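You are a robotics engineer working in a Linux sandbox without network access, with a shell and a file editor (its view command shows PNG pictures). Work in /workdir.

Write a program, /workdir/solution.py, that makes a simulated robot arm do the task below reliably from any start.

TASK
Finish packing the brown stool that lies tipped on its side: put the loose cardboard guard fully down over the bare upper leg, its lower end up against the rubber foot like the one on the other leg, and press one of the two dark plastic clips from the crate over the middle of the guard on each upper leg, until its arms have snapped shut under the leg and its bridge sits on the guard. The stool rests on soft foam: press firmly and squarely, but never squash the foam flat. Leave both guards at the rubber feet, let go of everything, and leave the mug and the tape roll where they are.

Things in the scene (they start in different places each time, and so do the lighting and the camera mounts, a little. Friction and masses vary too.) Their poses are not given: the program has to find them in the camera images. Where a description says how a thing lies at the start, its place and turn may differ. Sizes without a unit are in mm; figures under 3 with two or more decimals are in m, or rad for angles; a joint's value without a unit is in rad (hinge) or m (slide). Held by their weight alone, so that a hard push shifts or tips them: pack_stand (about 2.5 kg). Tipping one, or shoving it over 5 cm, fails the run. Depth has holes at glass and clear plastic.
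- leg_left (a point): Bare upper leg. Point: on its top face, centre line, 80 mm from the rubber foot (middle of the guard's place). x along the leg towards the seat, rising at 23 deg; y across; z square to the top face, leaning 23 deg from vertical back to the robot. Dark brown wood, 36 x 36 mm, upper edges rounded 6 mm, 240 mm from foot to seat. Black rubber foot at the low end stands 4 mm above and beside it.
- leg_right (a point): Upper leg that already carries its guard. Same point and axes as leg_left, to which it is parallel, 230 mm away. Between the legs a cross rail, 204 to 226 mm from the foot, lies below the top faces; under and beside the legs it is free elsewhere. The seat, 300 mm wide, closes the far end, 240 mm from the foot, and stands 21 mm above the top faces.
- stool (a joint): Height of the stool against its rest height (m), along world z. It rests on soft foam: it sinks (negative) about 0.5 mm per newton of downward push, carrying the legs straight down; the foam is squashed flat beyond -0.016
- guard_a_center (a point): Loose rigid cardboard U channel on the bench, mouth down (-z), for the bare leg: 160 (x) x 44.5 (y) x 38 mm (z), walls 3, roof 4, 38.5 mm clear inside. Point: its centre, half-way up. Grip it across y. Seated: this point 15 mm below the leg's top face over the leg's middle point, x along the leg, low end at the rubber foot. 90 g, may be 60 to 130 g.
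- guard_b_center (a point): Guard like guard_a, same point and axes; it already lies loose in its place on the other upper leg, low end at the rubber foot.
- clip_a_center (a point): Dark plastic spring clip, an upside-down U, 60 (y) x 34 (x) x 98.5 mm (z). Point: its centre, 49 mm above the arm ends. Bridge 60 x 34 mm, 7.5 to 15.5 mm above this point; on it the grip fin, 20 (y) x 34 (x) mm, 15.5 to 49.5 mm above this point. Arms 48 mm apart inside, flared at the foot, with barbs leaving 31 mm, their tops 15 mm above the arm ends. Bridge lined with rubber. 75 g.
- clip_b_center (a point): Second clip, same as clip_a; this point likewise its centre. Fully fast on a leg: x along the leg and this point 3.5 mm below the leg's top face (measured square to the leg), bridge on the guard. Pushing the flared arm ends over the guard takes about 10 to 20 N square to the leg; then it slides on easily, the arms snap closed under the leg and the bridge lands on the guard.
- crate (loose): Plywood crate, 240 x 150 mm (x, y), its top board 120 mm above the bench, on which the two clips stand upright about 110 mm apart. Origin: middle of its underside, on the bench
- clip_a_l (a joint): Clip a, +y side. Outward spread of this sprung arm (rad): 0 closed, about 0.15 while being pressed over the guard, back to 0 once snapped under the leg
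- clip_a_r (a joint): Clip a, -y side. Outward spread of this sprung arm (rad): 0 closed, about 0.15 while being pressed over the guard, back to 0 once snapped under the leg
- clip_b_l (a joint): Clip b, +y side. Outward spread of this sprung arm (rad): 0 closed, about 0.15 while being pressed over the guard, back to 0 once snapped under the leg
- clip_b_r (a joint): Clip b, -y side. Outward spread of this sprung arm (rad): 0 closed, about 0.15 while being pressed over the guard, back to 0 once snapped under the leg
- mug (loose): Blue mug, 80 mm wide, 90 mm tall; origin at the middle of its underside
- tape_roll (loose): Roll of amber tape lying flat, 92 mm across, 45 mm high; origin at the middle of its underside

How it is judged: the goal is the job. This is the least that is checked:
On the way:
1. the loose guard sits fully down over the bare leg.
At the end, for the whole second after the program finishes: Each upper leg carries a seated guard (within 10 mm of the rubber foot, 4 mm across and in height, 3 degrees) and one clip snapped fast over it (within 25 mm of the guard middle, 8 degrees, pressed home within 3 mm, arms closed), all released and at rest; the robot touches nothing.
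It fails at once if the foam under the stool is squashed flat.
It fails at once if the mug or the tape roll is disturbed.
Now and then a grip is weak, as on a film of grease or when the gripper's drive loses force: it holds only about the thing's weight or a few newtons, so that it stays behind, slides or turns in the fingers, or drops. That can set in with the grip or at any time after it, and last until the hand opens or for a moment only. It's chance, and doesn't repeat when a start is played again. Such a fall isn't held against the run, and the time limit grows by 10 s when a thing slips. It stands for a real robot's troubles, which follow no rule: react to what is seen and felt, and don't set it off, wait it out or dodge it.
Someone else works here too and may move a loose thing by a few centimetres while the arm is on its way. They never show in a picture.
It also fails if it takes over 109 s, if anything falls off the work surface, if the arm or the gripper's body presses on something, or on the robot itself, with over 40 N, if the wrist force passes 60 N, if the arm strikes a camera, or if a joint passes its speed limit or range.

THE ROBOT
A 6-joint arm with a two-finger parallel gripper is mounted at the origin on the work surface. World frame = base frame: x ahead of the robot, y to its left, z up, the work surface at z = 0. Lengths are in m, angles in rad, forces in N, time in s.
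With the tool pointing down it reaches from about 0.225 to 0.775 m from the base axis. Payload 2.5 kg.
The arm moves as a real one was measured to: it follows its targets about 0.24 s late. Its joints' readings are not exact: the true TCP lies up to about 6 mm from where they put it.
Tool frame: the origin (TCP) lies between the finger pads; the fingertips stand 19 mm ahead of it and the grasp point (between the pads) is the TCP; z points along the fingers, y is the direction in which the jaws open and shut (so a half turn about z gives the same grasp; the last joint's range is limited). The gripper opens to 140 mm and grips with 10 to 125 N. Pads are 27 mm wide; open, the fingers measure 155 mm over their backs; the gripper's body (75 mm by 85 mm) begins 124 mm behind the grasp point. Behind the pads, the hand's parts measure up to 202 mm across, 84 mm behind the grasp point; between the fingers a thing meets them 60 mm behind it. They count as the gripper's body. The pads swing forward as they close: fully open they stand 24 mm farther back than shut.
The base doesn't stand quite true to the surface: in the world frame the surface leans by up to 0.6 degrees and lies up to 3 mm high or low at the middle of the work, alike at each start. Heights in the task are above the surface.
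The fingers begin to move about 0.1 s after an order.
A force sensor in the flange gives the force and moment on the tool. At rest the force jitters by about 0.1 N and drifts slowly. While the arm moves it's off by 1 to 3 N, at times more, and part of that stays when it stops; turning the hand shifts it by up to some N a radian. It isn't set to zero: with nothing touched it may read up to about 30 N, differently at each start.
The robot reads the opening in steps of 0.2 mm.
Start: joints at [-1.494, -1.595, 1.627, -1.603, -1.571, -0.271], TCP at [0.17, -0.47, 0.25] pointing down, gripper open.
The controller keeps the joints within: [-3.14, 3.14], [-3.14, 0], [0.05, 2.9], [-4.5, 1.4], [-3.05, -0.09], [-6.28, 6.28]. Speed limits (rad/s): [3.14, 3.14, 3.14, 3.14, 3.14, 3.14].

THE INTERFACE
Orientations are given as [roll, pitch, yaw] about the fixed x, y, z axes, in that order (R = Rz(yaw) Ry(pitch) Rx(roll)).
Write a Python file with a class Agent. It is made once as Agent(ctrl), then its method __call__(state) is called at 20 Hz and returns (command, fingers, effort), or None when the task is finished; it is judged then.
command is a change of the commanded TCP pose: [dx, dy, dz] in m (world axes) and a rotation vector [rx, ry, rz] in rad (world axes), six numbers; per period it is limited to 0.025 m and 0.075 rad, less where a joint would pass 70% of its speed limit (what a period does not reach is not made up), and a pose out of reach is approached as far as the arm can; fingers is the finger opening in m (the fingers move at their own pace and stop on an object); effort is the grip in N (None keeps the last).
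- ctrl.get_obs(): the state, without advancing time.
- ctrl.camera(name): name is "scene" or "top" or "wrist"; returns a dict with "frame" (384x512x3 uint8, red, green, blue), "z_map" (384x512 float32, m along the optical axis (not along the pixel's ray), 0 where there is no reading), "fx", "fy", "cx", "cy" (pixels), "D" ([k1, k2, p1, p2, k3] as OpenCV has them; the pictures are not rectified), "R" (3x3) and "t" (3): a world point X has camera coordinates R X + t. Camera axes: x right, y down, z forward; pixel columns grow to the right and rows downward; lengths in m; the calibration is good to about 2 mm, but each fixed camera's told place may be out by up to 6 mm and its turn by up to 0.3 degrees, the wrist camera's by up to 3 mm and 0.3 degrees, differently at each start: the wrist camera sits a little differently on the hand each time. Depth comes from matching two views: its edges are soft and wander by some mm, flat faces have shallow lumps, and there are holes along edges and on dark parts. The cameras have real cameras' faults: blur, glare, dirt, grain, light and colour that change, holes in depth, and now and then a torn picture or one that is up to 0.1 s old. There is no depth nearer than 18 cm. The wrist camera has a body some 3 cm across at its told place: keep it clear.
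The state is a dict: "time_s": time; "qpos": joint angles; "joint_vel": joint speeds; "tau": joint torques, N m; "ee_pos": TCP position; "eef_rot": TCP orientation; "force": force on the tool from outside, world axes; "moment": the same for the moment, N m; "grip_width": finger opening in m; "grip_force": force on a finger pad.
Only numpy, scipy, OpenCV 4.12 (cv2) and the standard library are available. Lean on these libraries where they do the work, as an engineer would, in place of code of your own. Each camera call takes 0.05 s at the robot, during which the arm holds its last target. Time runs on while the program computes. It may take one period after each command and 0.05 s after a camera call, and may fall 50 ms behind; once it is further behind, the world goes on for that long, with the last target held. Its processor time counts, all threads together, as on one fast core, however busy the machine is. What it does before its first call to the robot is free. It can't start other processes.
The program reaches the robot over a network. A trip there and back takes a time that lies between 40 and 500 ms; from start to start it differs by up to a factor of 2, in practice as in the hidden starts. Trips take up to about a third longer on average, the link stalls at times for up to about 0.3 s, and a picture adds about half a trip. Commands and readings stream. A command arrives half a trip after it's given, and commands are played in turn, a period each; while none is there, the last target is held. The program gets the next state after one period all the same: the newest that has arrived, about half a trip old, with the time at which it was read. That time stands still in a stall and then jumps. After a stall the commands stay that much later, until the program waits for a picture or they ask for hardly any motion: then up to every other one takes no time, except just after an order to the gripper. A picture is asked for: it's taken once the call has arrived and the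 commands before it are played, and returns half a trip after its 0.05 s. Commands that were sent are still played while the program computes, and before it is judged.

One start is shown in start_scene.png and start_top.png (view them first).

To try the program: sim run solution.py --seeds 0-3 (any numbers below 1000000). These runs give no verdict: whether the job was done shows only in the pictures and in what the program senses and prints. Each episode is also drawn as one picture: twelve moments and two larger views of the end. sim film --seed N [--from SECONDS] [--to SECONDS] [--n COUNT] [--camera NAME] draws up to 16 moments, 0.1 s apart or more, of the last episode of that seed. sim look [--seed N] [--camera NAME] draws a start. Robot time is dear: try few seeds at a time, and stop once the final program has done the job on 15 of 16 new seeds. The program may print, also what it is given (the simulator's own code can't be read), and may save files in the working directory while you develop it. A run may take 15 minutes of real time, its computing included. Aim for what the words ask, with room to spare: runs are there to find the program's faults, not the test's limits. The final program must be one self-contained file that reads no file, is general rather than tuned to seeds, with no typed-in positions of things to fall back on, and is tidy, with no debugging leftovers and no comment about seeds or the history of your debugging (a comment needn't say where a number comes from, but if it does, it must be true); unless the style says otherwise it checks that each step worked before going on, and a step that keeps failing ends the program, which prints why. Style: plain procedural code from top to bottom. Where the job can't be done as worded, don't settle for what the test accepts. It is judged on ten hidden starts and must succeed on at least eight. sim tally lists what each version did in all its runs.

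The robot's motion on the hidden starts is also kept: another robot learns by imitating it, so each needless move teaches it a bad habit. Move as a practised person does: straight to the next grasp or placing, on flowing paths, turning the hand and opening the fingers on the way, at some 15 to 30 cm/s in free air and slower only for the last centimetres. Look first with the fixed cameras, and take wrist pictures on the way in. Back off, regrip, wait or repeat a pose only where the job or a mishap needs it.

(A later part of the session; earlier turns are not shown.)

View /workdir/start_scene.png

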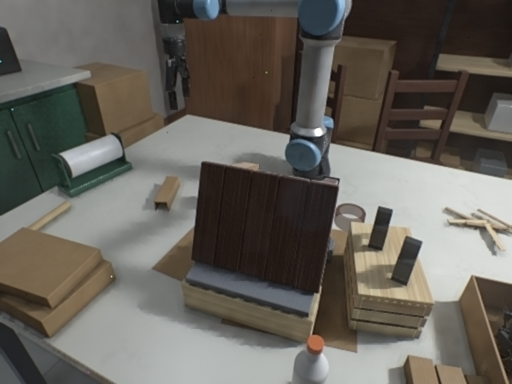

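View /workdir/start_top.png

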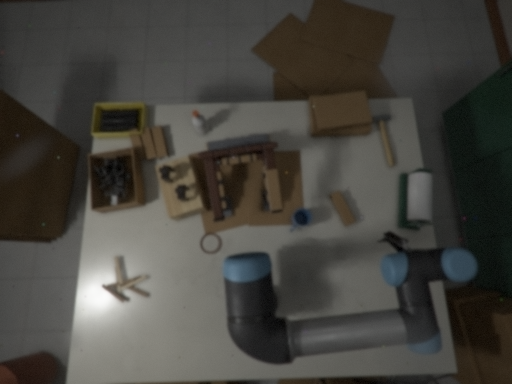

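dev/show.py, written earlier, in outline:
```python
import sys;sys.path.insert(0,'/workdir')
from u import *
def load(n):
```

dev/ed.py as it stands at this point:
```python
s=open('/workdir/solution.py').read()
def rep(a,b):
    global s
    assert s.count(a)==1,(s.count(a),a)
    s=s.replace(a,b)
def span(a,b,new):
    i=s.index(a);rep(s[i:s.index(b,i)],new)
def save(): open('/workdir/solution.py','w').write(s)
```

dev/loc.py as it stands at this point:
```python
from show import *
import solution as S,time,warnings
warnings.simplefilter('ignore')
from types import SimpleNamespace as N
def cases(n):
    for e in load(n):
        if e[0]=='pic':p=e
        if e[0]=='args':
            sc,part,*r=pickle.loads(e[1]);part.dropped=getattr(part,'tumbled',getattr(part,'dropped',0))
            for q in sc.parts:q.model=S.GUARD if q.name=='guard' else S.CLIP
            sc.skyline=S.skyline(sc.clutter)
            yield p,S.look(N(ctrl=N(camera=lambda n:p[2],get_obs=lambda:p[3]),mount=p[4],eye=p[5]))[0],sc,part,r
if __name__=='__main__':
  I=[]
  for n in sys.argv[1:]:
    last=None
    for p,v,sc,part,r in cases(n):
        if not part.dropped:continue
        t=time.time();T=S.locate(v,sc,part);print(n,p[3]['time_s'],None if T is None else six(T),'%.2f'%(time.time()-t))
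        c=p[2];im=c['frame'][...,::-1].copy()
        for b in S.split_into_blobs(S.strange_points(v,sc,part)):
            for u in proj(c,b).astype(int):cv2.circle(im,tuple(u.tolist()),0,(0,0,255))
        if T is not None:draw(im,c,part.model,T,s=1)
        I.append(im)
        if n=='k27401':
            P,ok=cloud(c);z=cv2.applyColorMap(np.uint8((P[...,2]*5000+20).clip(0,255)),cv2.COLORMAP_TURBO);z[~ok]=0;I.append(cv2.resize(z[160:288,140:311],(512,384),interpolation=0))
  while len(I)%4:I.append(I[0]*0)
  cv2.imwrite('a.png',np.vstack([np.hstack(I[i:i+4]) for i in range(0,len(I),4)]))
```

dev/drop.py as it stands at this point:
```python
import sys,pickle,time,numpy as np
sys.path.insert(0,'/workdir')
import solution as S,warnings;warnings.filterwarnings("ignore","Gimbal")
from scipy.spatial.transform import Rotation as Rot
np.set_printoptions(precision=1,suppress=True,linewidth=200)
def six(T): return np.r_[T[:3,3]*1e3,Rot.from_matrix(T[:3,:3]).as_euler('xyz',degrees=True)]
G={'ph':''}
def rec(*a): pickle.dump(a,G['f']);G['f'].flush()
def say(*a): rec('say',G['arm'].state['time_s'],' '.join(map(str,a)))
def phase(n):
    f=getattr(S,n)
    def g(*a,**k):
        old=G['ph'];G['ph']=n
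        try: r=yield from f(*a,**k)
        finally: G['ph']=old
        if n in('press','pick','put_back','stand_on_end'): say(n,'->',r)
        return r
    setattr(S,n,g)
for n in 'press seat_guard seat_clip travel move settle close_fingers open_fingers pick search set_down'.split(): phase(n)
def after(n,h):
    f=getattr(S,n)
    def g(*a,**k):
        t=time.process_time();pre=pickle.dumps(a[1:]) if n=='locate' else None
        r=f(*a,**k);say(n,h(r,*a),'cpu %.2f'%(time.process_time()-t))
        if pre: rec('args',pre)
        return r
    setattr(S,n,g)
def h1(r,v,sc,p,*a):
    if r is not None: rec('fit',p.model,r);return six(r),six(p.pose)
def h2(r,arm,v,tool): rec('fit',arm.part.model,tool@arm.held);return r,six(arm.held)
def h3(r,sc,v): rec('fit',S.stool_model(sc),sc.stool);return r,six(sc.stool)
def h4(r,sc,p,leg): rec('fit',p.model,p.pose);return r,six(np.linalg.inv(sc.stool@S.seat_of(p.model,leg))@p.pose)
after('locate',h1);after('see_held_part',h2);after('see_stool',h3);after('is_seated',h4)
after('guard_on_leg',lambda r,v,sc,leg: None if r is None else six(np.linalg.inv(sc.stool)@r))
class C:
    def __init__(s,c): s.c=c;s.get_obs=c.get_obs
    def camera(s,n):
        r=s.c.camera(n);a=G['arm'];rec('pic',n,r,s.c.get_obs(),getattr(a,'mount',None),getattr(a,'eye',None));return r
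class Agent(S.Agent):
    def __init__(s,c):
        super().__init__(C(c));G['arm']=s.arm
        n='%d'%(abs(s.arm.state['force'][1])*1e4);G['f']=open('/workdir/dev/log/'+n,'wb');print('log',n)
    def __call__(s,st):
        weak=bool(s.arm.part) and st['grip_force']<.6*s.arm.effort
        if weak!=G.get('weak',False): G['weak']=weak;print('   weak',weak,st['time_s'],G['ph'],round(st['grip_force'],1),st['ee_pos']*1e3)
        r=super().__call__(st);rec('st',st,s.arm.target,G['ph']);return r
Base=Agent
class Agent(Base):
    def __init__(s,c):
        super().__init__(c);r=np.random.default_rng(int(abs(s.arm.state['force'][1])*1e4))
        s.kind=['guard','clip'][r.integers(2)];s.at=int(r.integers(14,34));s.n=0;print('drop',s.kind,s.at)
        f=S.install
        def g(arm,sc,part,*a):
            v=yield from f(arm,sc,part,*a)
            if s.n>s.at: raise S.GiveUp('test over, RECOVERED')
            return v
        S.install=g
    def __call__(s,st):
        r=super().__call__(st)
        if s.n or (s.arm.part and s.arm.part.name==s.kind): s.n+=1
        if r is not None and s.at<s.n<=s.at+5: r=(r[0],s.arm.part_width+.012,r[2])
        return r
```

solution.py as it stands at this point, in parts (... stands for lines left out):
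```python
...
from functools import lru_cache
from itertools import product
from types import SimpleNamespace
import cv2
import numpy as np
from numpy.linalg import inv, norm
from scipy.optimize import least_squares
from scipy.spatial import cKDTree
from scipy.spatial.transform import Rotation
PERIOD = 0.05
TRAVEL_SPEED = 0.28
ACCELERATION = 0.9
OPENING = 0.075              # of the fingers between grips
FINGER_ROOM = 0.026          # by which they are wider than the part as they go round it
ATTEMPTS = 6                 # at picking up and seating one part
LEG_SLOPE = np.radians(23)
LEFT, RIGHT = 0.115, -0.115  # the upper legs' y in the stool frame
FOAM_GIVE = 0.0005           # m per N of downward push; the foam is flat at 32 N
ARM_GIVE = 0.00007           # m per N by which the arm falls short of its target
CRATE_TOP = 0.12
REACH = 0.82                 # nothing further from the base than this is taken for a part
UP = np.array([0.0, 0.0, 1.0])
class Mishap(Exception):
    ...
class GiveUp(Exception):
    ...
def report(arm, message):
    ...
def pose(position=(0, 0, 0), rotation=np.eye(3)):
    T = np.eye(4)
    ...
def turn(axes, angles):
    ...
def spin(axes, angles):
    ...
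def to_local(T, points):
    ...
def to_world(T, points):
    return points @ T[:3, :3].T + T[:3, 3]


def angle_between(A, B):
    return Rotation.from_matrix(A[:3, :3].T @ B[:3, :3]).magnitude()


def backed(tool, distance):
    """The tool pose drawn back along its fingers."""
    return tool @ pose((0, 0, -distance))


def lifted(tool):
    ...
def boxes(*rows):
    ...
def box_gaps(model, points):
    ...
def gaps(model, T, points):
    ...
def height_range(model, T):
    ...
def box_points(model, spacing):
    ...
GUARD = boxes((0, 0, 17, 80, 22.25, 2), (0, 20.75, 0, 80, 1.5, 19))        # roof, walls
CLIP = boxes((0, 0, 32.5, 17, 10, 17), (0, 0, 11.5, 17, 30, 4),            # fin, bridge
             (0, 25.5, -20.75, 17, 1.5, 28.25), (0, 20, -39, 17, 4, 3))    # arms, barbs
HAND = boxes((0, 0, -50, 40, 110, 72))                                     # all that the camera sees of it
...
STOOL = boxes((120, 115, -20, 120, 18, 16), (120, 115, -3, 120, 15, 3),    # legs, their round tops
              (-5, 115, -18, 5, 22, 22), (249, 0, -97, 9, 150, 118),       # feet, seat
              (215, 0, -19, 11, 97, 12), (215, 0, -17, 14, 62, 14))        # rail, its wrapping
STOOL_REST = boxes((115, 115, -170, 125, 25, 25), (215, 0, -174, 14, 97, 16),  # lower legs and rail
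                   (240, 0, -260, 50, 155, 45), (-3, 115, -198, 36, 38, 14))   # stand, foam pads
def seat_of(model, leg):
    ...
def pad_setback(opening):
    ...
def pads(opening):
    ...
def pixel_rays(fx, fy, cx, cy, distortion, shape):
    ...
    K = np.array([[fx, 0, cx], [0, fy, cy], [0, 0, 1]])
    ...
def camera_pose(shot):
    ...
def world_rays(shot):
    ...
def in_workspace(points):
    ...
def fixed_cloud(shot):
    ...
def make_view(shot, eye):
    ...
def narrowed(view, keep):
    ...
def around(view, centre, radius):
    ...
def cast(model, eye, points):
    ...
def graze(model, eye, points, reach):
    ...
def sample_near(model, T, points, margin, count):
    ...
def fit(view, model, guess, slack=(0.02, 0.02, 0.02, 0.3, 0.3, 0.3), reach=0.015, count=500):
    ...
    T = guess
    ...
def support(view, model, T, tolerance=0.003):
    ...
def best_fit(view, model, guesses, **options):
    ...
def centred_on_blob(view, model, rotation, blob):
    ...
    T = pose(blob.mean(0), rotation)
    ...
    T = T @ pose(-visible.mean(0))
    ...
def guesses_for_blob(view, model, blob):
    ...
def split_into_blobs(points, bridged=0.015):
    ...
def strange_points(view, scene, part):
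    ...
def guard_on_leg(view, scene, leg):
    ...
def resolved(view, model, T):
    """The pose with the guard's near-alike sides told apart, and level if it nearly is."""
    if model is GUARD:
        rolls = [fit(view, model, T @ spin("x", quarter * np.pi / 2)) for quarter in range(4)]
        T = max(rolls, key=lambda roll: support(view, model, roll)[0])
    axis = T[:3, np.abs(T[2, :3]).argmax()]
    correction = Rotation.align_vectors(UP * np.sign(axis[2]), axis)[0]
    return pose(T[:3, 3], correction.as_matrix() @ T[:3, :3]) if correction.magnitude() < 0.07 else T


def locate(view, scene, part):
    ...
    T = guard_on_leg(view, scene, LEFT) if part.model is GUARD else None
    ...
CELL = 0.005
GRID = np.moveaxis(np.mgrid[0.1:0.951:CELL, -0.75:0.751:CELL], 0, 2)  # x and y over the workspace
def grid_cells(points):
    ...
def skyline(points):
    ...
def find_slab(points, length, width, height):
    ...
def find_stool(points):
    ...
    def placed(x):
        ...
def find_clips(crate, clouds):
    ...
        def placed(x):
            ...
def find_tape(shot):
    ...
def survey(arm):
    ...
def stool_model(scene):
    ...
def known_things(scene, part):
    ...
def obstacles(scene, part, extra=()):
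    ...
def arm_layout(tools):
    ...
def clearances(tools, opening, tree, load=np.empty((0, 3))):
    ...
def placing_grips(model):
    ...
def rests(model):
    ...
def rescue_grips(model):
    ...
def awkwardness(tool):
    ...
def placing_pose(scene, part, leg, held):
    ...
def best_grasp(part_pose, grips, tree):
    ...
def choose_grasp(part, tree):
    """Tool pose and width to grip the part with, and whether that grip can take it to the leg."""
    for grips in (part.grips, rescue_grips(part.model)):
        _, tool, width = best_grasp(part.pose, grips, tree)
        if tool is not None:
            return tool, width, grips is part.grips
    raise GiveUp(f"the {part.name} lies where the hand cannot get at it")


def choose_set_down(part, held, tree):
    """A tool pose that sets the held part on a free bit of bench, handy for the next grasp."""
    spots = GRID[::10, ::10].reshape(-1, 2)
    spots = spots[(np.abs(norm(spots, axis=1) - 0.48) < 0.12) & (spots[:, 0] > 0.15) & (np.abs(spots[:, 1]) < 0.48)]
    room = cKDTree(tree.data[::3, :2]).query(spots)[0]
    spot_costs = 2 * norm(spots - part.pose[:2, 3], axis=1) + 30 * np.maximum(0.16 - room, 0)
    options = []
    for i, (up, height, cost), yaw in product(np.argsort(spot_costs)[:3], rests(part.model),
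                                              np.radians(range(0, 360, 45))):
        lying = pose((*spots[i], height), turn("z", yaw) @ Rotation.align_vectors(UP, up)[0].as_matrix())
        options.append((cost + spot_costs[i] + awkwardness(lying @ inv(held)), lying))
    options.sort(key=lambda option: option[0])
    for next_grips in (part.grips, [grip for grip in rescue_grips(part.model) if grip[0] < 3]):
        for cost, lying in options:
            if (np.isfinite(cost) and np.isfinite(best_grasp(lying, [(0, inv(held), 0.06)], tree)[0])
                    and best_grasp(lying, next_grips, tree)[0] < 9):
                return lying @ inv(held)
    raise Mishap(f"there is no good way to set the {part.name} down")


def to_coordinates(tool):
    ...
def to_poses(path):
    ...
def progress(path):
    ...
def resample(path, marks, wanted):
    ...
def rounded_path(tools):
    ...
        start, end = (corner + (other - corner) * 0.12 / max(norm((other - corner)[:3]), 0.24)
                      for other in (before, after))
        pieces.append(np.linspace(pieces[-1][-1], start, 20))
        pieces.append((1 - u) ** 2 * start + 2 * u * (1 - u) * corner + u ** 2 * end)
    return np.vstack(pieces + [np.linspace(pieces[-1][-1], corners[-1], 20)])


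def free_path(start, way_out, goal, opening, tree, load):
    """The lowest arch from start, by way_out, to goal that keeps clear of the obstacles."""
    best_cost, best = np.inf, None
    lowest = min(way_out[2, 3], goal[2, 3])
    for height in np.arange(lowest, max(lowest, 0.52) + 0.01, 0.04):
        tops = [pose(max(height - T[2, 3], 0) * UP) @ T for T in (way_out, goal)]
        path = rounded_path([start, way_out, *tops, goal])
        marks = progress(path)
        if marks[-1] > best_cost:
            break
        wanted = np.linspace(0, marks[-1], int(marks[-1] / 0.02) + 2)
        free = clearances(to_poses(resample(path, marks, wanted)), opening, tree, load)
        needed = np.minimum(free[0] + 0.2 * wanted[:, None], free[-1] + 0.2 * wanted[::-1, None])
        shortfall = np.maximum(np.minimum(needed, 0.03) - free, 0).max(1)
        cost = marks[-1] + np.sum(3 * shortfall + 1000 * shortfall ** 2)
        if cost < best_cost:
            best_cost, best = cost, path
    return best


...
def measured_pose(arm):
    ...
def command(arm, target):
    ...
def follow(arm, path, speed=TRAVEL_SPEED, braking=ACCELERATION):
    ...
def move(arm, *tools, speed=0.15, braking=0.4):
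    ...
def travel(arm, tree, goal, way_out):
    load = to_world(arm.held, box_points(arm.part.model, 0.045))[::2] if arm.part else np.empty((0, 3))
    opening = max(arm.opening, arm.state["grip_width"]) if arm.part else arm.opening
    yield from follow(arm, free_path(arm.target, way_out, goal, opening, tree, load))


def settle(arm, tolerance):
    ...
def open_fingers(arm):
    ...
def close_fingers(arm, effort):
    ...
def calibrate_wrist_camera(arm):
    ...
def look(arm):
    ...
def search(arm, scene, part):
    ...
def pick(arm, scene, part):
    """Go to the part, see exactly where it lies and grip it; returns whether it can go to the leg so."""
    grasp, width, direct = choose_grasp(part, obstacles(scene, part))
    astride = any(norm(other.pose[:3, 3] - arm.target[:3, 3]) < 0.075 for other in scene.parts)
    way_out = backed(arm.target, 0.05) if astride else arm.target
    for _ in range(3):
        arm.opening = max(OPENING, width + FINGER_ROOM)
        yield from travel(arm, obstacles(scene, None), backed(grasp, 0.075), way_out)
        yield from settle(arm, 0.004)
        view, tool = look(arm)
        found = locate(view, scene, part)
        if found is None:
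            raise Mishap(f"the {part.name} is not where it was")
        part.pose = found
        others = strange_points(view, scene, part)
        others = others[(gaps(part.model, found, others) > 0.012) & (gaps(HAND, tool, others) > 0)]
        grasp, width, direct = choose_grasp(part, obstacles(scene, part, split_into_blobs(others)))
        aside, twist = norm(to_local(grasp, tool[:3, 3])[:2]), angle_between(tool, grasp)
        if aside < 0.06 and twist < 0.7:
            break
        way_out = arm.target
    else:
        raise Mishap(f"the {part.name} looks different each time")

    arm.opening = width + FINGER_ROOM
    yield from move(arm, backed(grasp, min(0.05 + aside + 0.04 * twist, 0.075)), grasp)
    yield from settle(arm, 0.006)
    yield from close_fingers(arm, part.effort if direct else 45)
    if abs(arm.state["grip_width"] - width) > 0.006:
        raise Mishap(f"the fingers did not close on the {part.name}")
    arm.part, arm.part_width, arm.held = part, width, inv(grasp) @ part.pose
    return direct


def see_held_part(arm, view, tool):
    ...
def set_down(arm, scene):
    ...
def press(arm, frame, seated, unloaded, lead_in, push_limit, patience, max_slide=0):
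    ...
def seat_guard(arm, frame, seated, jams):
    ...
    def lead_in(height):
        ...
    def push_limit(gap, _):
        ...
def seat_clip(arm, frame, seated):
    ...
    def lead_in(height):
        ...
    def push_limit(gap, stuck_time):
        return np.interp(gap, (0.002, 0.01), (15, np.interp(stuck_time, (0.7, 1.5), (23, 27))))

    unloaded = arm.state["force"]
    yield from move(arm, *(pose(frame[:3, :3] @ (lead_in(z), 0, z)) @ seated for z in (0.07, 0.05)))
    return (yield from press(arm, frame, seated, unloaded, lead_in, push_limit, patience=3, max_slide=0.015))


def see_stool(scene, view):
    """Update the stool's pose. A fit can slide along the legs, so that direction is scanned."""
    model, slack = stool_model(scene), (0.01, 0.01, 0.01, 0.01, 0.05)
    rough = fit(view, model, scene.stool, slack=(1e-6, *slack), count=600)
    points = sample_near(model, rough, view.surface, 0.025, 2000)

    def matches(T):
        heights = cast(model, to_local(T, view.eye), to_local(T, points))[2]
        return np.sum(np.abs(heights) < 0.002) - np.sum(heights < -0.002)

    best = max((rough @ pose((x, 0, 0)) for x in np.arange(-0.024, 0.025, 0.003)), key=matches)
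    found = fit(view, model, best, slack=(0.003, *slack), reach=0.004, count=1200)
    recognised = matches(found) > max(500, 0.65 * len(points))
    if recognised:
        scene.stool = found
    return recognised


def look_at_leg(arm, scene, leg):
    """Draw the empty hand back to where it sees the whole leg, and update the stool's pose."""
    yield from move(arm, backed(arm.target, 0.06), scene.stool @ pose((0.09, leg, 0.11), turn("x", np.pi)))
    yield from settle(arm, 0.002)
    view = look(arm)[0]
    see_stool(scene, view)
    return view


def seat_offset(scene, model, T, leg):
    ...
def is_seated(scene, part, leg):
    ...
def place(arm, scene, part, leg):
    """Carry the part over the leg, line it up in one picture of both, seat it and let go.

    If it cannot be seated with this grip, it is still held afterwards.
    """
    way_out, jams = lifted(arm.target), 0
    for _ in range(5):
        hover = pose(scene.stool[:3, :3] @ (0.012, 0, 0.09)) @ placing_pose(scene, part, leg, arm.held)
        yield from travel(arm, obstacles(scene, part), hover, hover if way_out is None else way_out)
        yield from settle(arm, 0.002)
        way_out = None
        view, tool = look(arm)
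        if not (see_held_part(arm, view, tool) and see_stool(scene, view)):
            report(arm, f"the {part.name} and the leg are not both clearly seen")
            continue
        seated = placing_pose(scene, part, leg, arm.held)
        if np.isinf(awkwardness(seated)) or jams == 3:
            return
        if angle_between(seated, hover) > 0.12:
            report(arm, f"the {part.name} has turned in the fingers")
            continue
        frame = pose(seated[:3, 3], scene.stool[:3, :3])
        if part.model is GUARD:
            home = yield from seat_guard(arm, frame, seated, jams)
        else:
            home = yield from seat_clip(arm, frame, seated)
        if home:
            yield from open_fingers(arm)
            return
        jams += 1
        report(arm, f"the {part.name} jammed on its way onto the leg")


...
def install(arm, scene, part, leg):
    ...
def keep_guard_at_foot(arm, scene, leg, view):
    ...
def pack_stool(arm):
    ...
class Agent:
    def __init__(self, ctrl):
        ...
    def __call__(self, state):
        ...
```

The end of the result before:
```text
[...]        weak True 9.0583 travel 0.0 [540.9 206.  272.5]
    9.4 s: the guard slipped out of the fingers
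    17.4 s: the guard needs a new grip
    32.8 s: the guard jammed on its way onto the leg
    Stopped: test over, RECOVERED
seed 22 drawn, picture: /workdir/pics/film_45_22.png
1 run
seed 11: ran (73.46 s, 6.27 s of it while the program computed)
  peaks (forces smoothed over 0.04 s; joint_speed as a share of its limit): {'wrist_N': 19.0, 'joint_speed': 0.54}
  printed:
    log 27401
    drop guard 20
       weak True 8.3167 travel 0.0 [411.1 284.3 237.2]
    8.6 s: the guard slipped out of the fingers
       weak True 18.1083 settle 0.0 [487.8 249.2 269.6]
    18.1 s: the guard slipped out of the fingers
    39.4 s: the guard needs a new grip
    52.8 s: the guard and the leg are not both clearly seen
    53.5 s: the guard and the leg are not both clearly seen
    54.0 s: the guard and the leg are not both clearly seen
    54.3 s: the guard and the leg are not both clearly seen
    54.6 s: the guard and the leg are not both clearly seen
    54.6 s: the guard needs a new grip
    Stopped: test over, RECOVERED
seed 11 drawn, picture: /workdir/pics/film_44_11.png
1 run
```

```bash
cd /workdir/dev; python3 show.py 27401 s 9 56 | grep -v -e guard_on -e is_seated| cut -c1-140; python3 show.py 52631 s 17 42 | grep -v -e guard_on -e is_seated| cut -c1-140; python3 show.py 110061 s 22 30| cut -c1-140; cat > f.py <<'E'
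from show import *
import subprocess
I=[]
for n,a,b,k in(('27401',9,16,2),('27401',46,53,2),('52631',27,32,1),('110061',24,30,1)):
    subprocess.run(['python3','show.py',n,'p',str(a),str(b)]);im=cv2.imread('a.png');I+=[im[:384,512*i:512*i+512] for i in range(k)]
cv2.imwrite('a.png',np.vstack([np.hstack(I[:3]),np.hstack(I[3:])]))
E
python3 f.py; python3 show.py 27401 a 15.6 18.2 | cut -c1-130
```

View /workdir/dev/a.png

```text
9.53 locate None cpu 0.57
12.03 locate (([475.7, 272.1, 30.6,  0.2, -8.5, -32.8]), ([409. , 285.5, 210.8, -0.1,  0.3, 146.1])) cpu 0.40
14.71 locate (([474.8, 272.9, 29.8, -0.4, -8.4, -32.5]), ([475.7, 272.1, 30.6,  0.2, -8.5, -32.8])) cpu 0.10
16.61 pick -> True
19.03 locate None cpu 0.66
21.07 locate None cpu 0.60
23.21 locate None cpu 0.51
25.31 locate (([500.8, 119.3, 29.2, 156.9,  0.7, 92.1]), ([501. , 248.5, 258.8,  1.3, -14.4, -22. ])) cpu 0.37
28.13 locate (([500.5, 121.2, 28.2, 154.5,  0.3, 92.2]), ([500.8, 119.3, 29.2, 156.9,  0.7, 92.1])) cpu 0.08
32.53 locate (([493.7, 113.9, 27.5, 156.7,  0.5, 95.9]), ([500.5, 121.2, 28.2, 154.5,  0.3, 92.2])) cpu 0.84
37.73 locate (([492.2, 113.7, 27.5, 156.9,  0.4, 97.8]), ([493.7, 113.9, 27.5, 156.7,  0.5, 95.9])) cpu 0.08
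39.43 pick -> False
44.46 locate (([ 300.1, 302.1,  80.1, -178.5, -90. ,  0. ]), ([ 300.2, 300.1,  80.6, -26.3, -90. , -153.7])) cpu 0.08
47.37 locate (([ 300.5, 301.1,  77.6, -178.7, -90. ,  0. ]), ([ 300.1, 302.1,  80.1, -178.5, -90. ,  0. ])) cpu 0.10
49.11 pick -> True
52.82 see_held_part (True, ([ -19.2,  0. ,  -9.1, -180. ,  49.3, -180. ])) cpu 0.01
52.82 see_stool (np.False_, ([460.7, 110. , 192.6,  0. , -23. , -9.4])) cpu 0.01
53.49 see_held_part (True, ([ -19. ,  0. ,  -8.9, -179.9,  49.3, -179.9])) cpu 0.01
53.49 see_stool (np.False_, ([460.7, 110. , 192.6,  0. , -23. , -9.4])) cpu 0.01
53.98 see_held_part (True, ([ -19.1,  0.1,  -8.9, -179.8,  49.3, -179.8])) cpu 0.01
53.98 see_stool (np.False_, ([460.7, 110. , 192.6,  0. , -23. , -9.4])) cpu 0.01
54.28 see_held_part (True, ([ -19.2,  0.1,  -9.1, -179.8,  49.3, -179.8])) cpu 0.01
54.28 see_stool (np.False_, ([460.7, 110. , 192.6,  0. , -23. , -9.4])) cpu 0.01
54.60 see_held_part (True, ([ -19.1,  0.1,  -9. , -179.8,  49.3, -179.8])) cpu 0.01
54.60 see_stool (np.False_, ([460.7, 110. , 192.6,  0. , -23. , -9.4])) cpu 0.01
17.43 pick -> False
23.27 locate (([ 299.2, 349.5,  77.9, -179.8,  90. ,  0. ]), ([300. , 350. , 77.3, 156.5, 90. , -23.5])) cpu 0.11
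26.02 locate (([298.3, 350.6, 80.6, 179.8, 90. ,  0. ]), ([ 299.2, 349.5,  77.9, -179.8,  90. ,  0. ])) cpu 0.08
27.68 pick -> True
30.56 see_held_part (True, ([ 5.2, -0. ,  6.5, 180. , -50.6, 180. ])) cpu 0.01
30.56 see_stool (np.True_, ([458.2, -22.2, 183.5, -0.1, -23.8,  3.5])) cpu 0.10
32.78 press -> False
34.08 see_held_part (True, ([  4.7,  -0. ,  5.3, 180. , -47.8, -180. ])) cpu 0.01
34.08 see_stool (np.True_, ([485.2, -20.4, 195.6, -0.1, -23.8,  3.5])) cpu 0.11
37.10 press -> True
39.06 locate None cpu 0.00
40.27 locate (([557.8, 98.9, 213. , -0.2, -23.8,  3.9]), ([ 558.8,  99.3, 211.3,  0.1,  23.8, -176.5])) cpu 0.02
23.29 locate None cpu 0.25
25.74 locate (([ 624.7, -127.7,  16.8,  -9.4, -90. ,  0. ]), ([ 566.6, -326.6, 330.4,  -1.3,  -1.5,  36.3])) cpu 0.25
25.74 is_seated (np.False_, ([ -64.6, -322.4, -203. ,  -4.5, -66.2,  -1.3])) cpu 0.00
   15.65 settle [457.1 284.2  34.8] [452.1 288.   80.3] [ 1.2  1.2 -0.4] Fz -0.4 w 70.5 g 0
   15.76 settle [457.1 284.2  34.8] [453.6 287.   67.4] [-1.1 -0.8 -0.4] Fz -0.4 w 70.5 g 0
   15.86 settle [457.1 284.2  34.8] [454.8 286.1  56.1] [ 0.3 -0.2 -0.1] Fz -0.1 w 70.5 g 0
   15.96 settle [457.1 284.2  34.8] [455.8 285.3  47. ] [ 0.6  0.7 -1.2] Fz -1.2 w 70.5 g 0
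   16.03 settle [457.1 284.2  34.8] [456.3 284.9  42.2] [-0.   1.2 -1.2] Fz -1.2 w 70.5 g 0
   16.14 close_fingers [457.1 284.2  34.8] [456.7 284.5  38.1] [ 0.2 -0.1 -1.2] Fz -1.2 w 70.5 g 0
   16.26 close_fingers [457.1 284.2  34.8] [456.9 284.3  36.1] [ 0.3  0.1 -1.3] Fz -1.3 w 70.5 g 0
   16.36 close_fingers [457.1 284.2  34.8] [457.  284.3  35.4] [ 1.   0.9 -1. ] Fz -1.0 w 69.7 g 0
   16.45 close_fingers [457.1 284.2  34.8] [457.1 284.2  35.1] [ 0.6  0.6 -1.6] Fz -1.6 w 48.2 g 0
   16.56 close_fingers [457.1 284.2  34.8] [457.2 284.3  35.1] [-0.3  0.4  1. ] Fz 1.0 w 43.0 g 40
   16.66 travel [456.9 284.4  39. ] [457.2 284.3  35. ] [-0.5  0.5  1.5] Fz 1.5 w 43.0 g 40
   16.76 travel [456.2 284.9  51.6] [457.2 284.3  35. ] [-1.1  0.4  1.4] Fz 1.4 w 43.0 g 40
   16.83 travel [455.2 285.6  72.6] [457.2 284.3  35. ] [-0.3  0.5  1.3] Fz 1.3 w 43.0 g 40
   16.96 travel [454.6 286.   99.4] [456.9 284.3  36.3] [ 0.8  0.4 -3.7] Fz -3.7 w 43.0 g 40
   17.05 travel [454.3 286.2 126.5] [456.5 284.4  41.1] [-0.3  0.3 -3.6] Fz -3.6 w 43.0 g 40
   17.16 travel [454.2 286.3 153.6] [456.1 284.9  53.6] [ 0.5 -0.9 -3.4] Fz -3.4 w 43.0 g 40
   17.23 travel [454.3 286.1 180.6] [455.8 285.4  66.8] [-0.5 -0.2 -4.1] Fz -4.1 w 43.0 g 40
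   17.36 travel [456.2 284.  207.5] [455.8 286.2  94.8] [ 0.6  0.1 -3.2] Fz -3.2 w 43.0 g 40
   17.45 travel [461.  278.4 233.5] [455.8 286.5 117.7] [-0.3 -1.1 -3.2] Fz -3.2 w 43.0 g 40
   17.53 travel [470.  267.9 256.6] [455.8 286.7 139.4] [  4.9   0.4 -11.1] Fz -11.1 w 42.8 g 41
   17.66 travel [483.7 252.  273.4] [455.9 285.7 171.5] [  3.3  -4.  -16.1] Fz -16.1 w 42.8 g 41
   17.74 travel [497.9 235.4 285. ] [457.7 283.8 193.5] [  0.8  -0.1 -14.8] Fz -14.8 w 42.7 g 41
   17.86 travel [507.6 224.2 292.8] [462.5 278.1 222.7] [ -3.8   2.1 -11.2] Fz -11.2 w 42.7 g 40
   17.95 travel [512.4 218.6 296.7] [469.7 269.8 242.8] [-5.7  4.8 -9.3] Fz -9.3 w 42.5 g 40
   18.06 settle [513.  217.9 297.2] [481.1 256.3 261.6] [ -8.2   6.5 -11.5] Fz -11.5 w 41.8 g 32
   18.16 open_fingers [513.  217.9 297.2] [493.6 242.5 276.4] [-1.3 -0.3 -0.9] Fz -0.9 w 8.1 g 0
```

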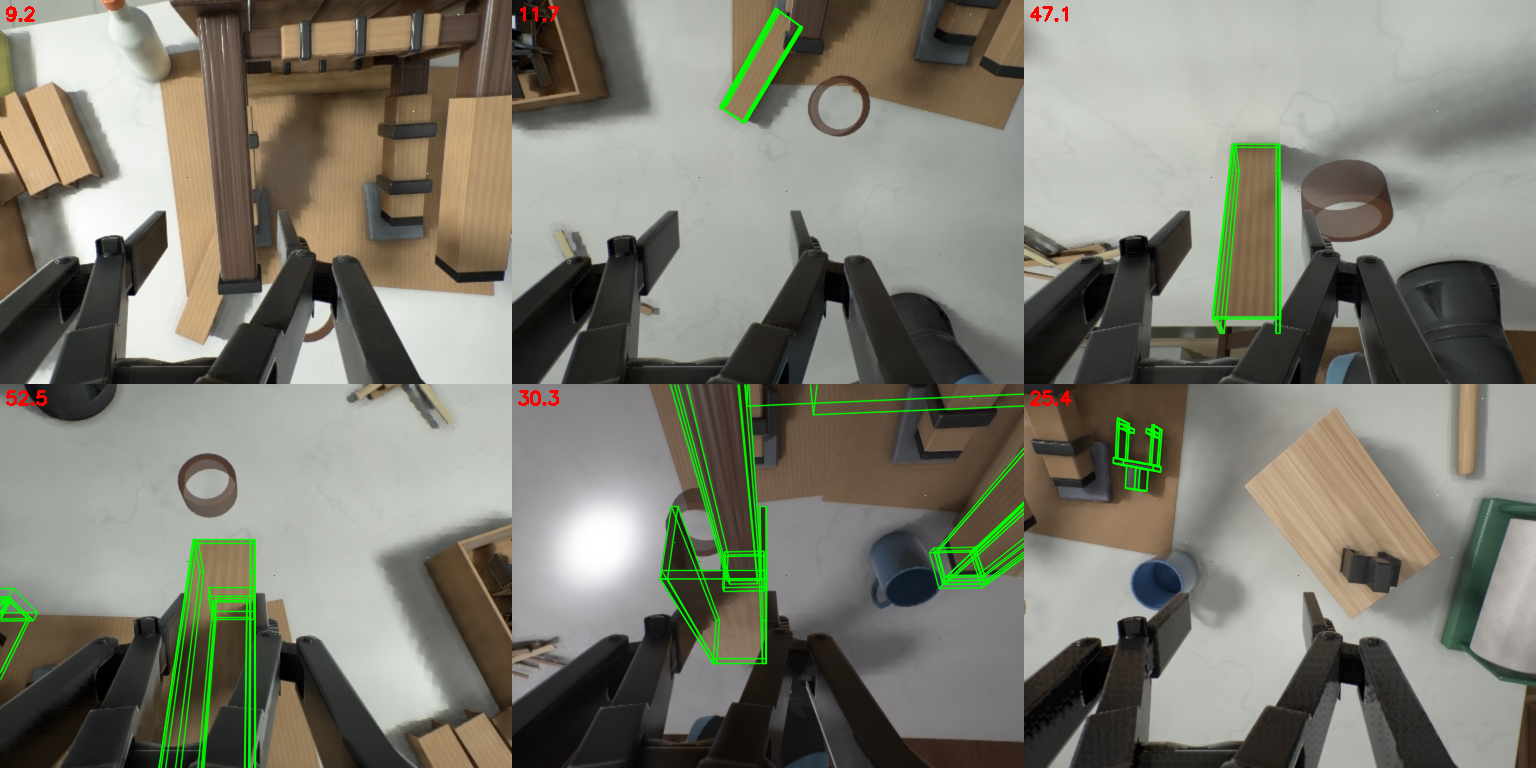

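```bash
cd /workdir/dev; for n in 27401 52631 110061; do cp log/$n log/n$n; done; python3 - <<'E'
from ed import *
span('def free_path','# ------','''def crowding(path, opening, tree, load):
    """Cost of passing close to things, beyond what the path's two ends make unavoidable."""
    marks = progress(path)
    wanted = np.linspace(0, marks[-1], int(marks[-1] / 0.02) + 2)
    tools = to_poses(resample(path, marks, wanted))
    free = clearances(tools, opening, tree, load)
    needed = np.minimum(free[0] + 0.2 * wanted[:, None], free[-1] + 0.2 * wanted[::-1, None])
    shortfall = np.maximum(np.minimum(needed, 0.03) - free, 0).max(1)
    return np.sum(3 * shortfall + 1000 * shortfall ** 2 + 0.2 * ~arm_layout(tools)[2])


def free_path(start, way_out, goal, opening, tree, load):
    """The lowest clear arch from start, by way_out, to goal; under an overhang it steps aside."""
    best_cost, best_crowding, best = np.inf, np.inf, None
    lowest = min(way_out[2, 3], goal[2, 3])
    for heading in (None, *np.radians(range(0, 360, 45))):
        ends = [way_out, goal]
        if heading is not None:
            low_end = int(goal[2, 3] == lowest)
            ends[low_end] = pose(turn("z", heading) @ (0.1, 0, 0.05)) @ ends[low_end]
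        for height in np.arange(lowest, max(lowest, 0.52) + 0.01, 0.04 if heading is None else 0.1):
            tops = [pose(max(height - T[2, 3], 0) * UP) @ T for T in ends]
            path = rounded_path([start, way_out, ends[0], *tops, ends[1], goal])
            length = progress(path)[-1]
            if length > best_cost:
                break
            crowded = crowding(path, opening, tree, load)
            if length + crowded < best_cost:
                best_cost, best_crowding, best = length + crowded, crowded, path
        if best_crowding < 0.3:
            break
    return best


''')
rep('box_points(arm.part.model, 0.045))[::2]','box_points(arm.part.model, 0.04))')
rep('''    for grips in (part.grips, rescue_grips(part.model)):''','''    leaning = ((cost, grip @ spin("x", lean), width)
               for cost, grip, width in rescue_grips(part.model) for lean in (0.28, -0.28))
    for grips in (part.grips, rescue_grips(part.model), leaning):''')
rep('''    arm.part, arm.part_width, arm.held = part, width, inv(grasp) @ part.pose
''','''    held = inv(grasp) @ part.pose
    held = pose(rotation=squaring(held, 1).as_matrix()) @ held  # the pads square it up
    arm.part, arm.part_width, arm.held = part, width, held
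''')
rep('''    axis = T[:3, np.abs(T[2, :3]).argmax()]
    correction = Rotation.align_vectors(UP * np.sign(axis[2]), axis)[0]
''','''    correction = squaring(T, 2)
''')
rep('def backed(','''def squaring(T, axis):
    """The least rotation that lays one of the pose's own axes along an axis of its frame."""
    nearest = T[:3, np.abs(T[axis, :3]).argmax()]
    return Rotation.align_vectors(np.eye(3)[axis] * np.sign(nearest[axis]), nearest)[0]


def backed(''')
span('def see_stool','def look_at_leg','''def see_stool(scene, view):
    """Update the stool's pose. A fit can slide along the legs, so that direction is scanned."""
    model, slack = stool_model(scene), (0.01, 0.01, 0.01, 0.01, 0.05)
    rough = fit(view, model, scene.stool, slack=(1e-6, *slack), count=600)
    close = SimpleNamespace(eye=view.eye, surface=sample_near(model, rough, view.surface, 0.025, 1800),
                            outline=sample_near(model, rough, view.outline, 0.025, 600))
    shifts = [rough @ pose((x, 0, 0)) for x in np.arange(-0.018, 0.019, 0.003)]
    best = max(shifts, key=lambda T: support(close, model, T, 0.0025)[0])
    found = fit(close, model, best, slack=(0.003, *slack), reach=0.004, count=1200)
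    recognised = support(close, model, found)[0] > max(700, 0.65 * len(close.surface))
    if recognised:
        scene.stool = found
    return recognised


def over_leg(scene, leg, height):
    """The tool pose square over a leg, the camera towards the seat."""
    return scene.stool @ pose((0.09, leg, height), turn("x", np.pi))


''')
rep('scene.stool @ pose((0.09, leg, 0.11), turn("x", np.pi)))','over_leg(scene, leg, 0.11))')
rep('''    way_out, jams = lifted(arm.target), 0
''','''    way_out, jams, stool_known = lifted(arm.target), 0, False
    lookout = over_leg(scene, leg, 0.17)
    if angle_between(lookout, placing_pose(scene, part, leg, arm.held)) > 0.6:  # a poor view of the stool
        yield from travel(arm, obstacles(scene, part), lookout, way_out)
        yield from settle(arm, 0.002)
        way_out, stool_known = lookout, see_stool(scene, look(arm)[0])
''')
rep('and see_stool(scene, view)):','and (see_stool(scene, view) or stool_known)):')
rep('''    spots = GRID[::10, ::10].reshape(-1, 2)
    spots = spots[(np.abs(norm(spots, axis=1) - 0.48) < 0.12) & (spots[:, 0] > 0.15) & (np.abs(spots[:, 1]) < 0.48)]
''','''    spots = np.mgrid[0.2:0.6:0.05, -0.45:0.46:0.05].reshape(2, -1).T
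    spots = spots[np.abs(norm(spots, axis=1) - 0.48) < 0.12]
''')
save()
d=open('drop.py').read().replace('integers(14,34)','integers(14,44)');open('drop.py','w').write(d)
E
cat > g.py <<'E'
from loc import *
import os
inv=np.linalg.inv;rng=np.random.default_rng(0)
for n in ['n52631','n27401','110061','46356','55308','12918','bad1']:
    V={t:v for t,c,v,tool in views(n)}
    for e in load(n):
        if e[0]=='pic':t=e[3]['time_s']
        if e[0]=='fit' and len(e[1])>8 and n!='bad1':
            R=[];ok=0;t0=time.time()
            for k in range(5):
                M=S.pose((.15,0,0));T=e[2]@S.pose((.029*(n=='n52631' and t<31),0,0));sc=N(stool=T@M@S.pose(rng.uniform(-1,1,3)*[.01,.01,.006],S.turn('z',rng.uniform(-.04,.04)))@inv(M),guarded_legs=[S.RIGHT]+[S.LEFT]*(len(e[1])>12));ok+=S.see_stool(sc,V[t]);R.append(six(inv(T)@sc.stool))
            print(n,t,ok,np.median(R,0).round(1),np.ptp(R,axis=0).round(1),'%.2f'%((time.time()-t0)/5))
p,v,sc,part,r=list(cases('n110061'))[-1];part.pose=S.locate(v,sc,part);g=S.choose_grasp(part,S.obstacles(sc,part));print(six(g[0]),g[1:])
p,v,sc,part,r=list(cases('n27401'))[3];part.pose=S.locate(v,sc,part);tr=S.obstacles(sc,part);g=S.choose_grasp(part,tr)[0];held=inv(g)@part.pose;ld=S.to_world(held,S.box_points(S.GUARD,.04));t=time.time()
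pa=S.free_path(g,S.lifted(g),S.over_leg(sc,S.LEFT,.083),.044,tr,ld);print(time.time()-t,S.clearances(S.to_poses(pa),.044,tr,ld).min(1)[::12],pa[::24,:3])
print(S.strange_points(S.around(v,np.array([9,9.]),.1),sc,part).shape)
E
python3 g.py
```

```text
n52631 30.5583 5 [ 2.1  0.   0.  -0.   0.   0. ] [2.5 0.4 0.2 0.  0.1 0.3] 0.10
n52631 34.0833 5 [ 0.4  0.   0.   0.   0.  -0. ] [0.2 0.  0.  0.  0.  0. ] 0.10
n27401 52.8167 0 [-0.9  6.3 -2.   0.   0.  -1.2] [15.9 15.9  6.7  0.   0.   2.6] 0.01
n27401 53.4917 0 [-1.9 -1.9  0.   0.   0.   0.4] [ 6.3 23.4 10.3  0.   0.   2.4] 0.01
n27401 53.9833 0 [-7.  -0.5  4.7  0.   0.   2. ] [14.8  9.1  5.4  0.   0.   0.8] 0.01
n27401 54.2833 0 [-0.3 -4.4  3.1  0.   0.   0.1] [17.8 20.7  4.8  0.   0.   4.1] 0.01
n27401 54.6 0 [-3.1 -1.9  4.7  0.   0.  -0.4] [13.9  9.   8.1  0.   0.   1.6] 0.01
n27401 67.675 5 [-0.  -0.   0.   0.  -0.   0.1] [0.1 0.1 0.2 0.  0.  0. ] 0.11
110061 9.7583 5 [-0.1  0.  -0.1 -0.1 -0.1  0. ] [0.1 0.  0.5 0.2 0.2 0. ] 0.11
46356 10.375 5 [-0.  -0.1 -0.1 -0.  -0.   0. ] [0.  0.1 0.1 0.  0.  0. ] 0.11
46356 24.3167 5 [ 0.2 -0.2 -0.1  0.  -0.   0. ] [0.1 0.1 0.1 0.  0.  0. ] 0.13
46356 38.975 5 [ 0.   0.1  0.  -0.   0.  -0. ] [0.1 0.1 0.1 0.  0.  0. ] 0.12
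55308 10.9083 5 [ 0.  -0.1  0.1  0.   0.   0. ] [0.1 0.1 0.1 0.  0.  0. ] 0.11
55308 24.125 5 [ 0.1  0.   0.1 -0.   0.  -0. ] [0.1 0.1 0.1 0.  0.  0. ] 0.12
55308 38.6333 5 [0.2 0.  0.  0.  0.  0. ] [0.  0.2 0.2 0.  0.  0. ] 0.13
55308 46.2667 5 [ 0.1  0.1  0.  -0.   0.   0. ] [0.1 0.  0.1 0.  0.  0.1] 0.12
12918 9.475 5 [-0.1 -0.   0.   0.   0.   0.1] [0.1 0.1 0.2 0.1 0.1 0. ] 0.11
12918 26.4333 5 [ 0.2  0.2 -0.  -0.  -0.  -0.1] [0.1 0.2 0.1 0.  0.  0. ] 0.12
[ 603.54 -124.21   26.67 -163.96  -45.     -9.35] (0.06, False)
0.11443257331848145 [-0.0023 -0.0018  0.0015  0.02    0.0285  0.0285  0.03    0.03    0.03    0.03    0.03    0.03  ] [[0.4571 0.2842 0.0348]
 [0.4561 0.2865 0.0708]
 [0.4895 0.3217 0.1146]
 [0.5186 0.3508 0.1603]
 [0.5249 0.357  0.2146]
 [0.5271 0.2861 0.2969]]
(0, 3)
```

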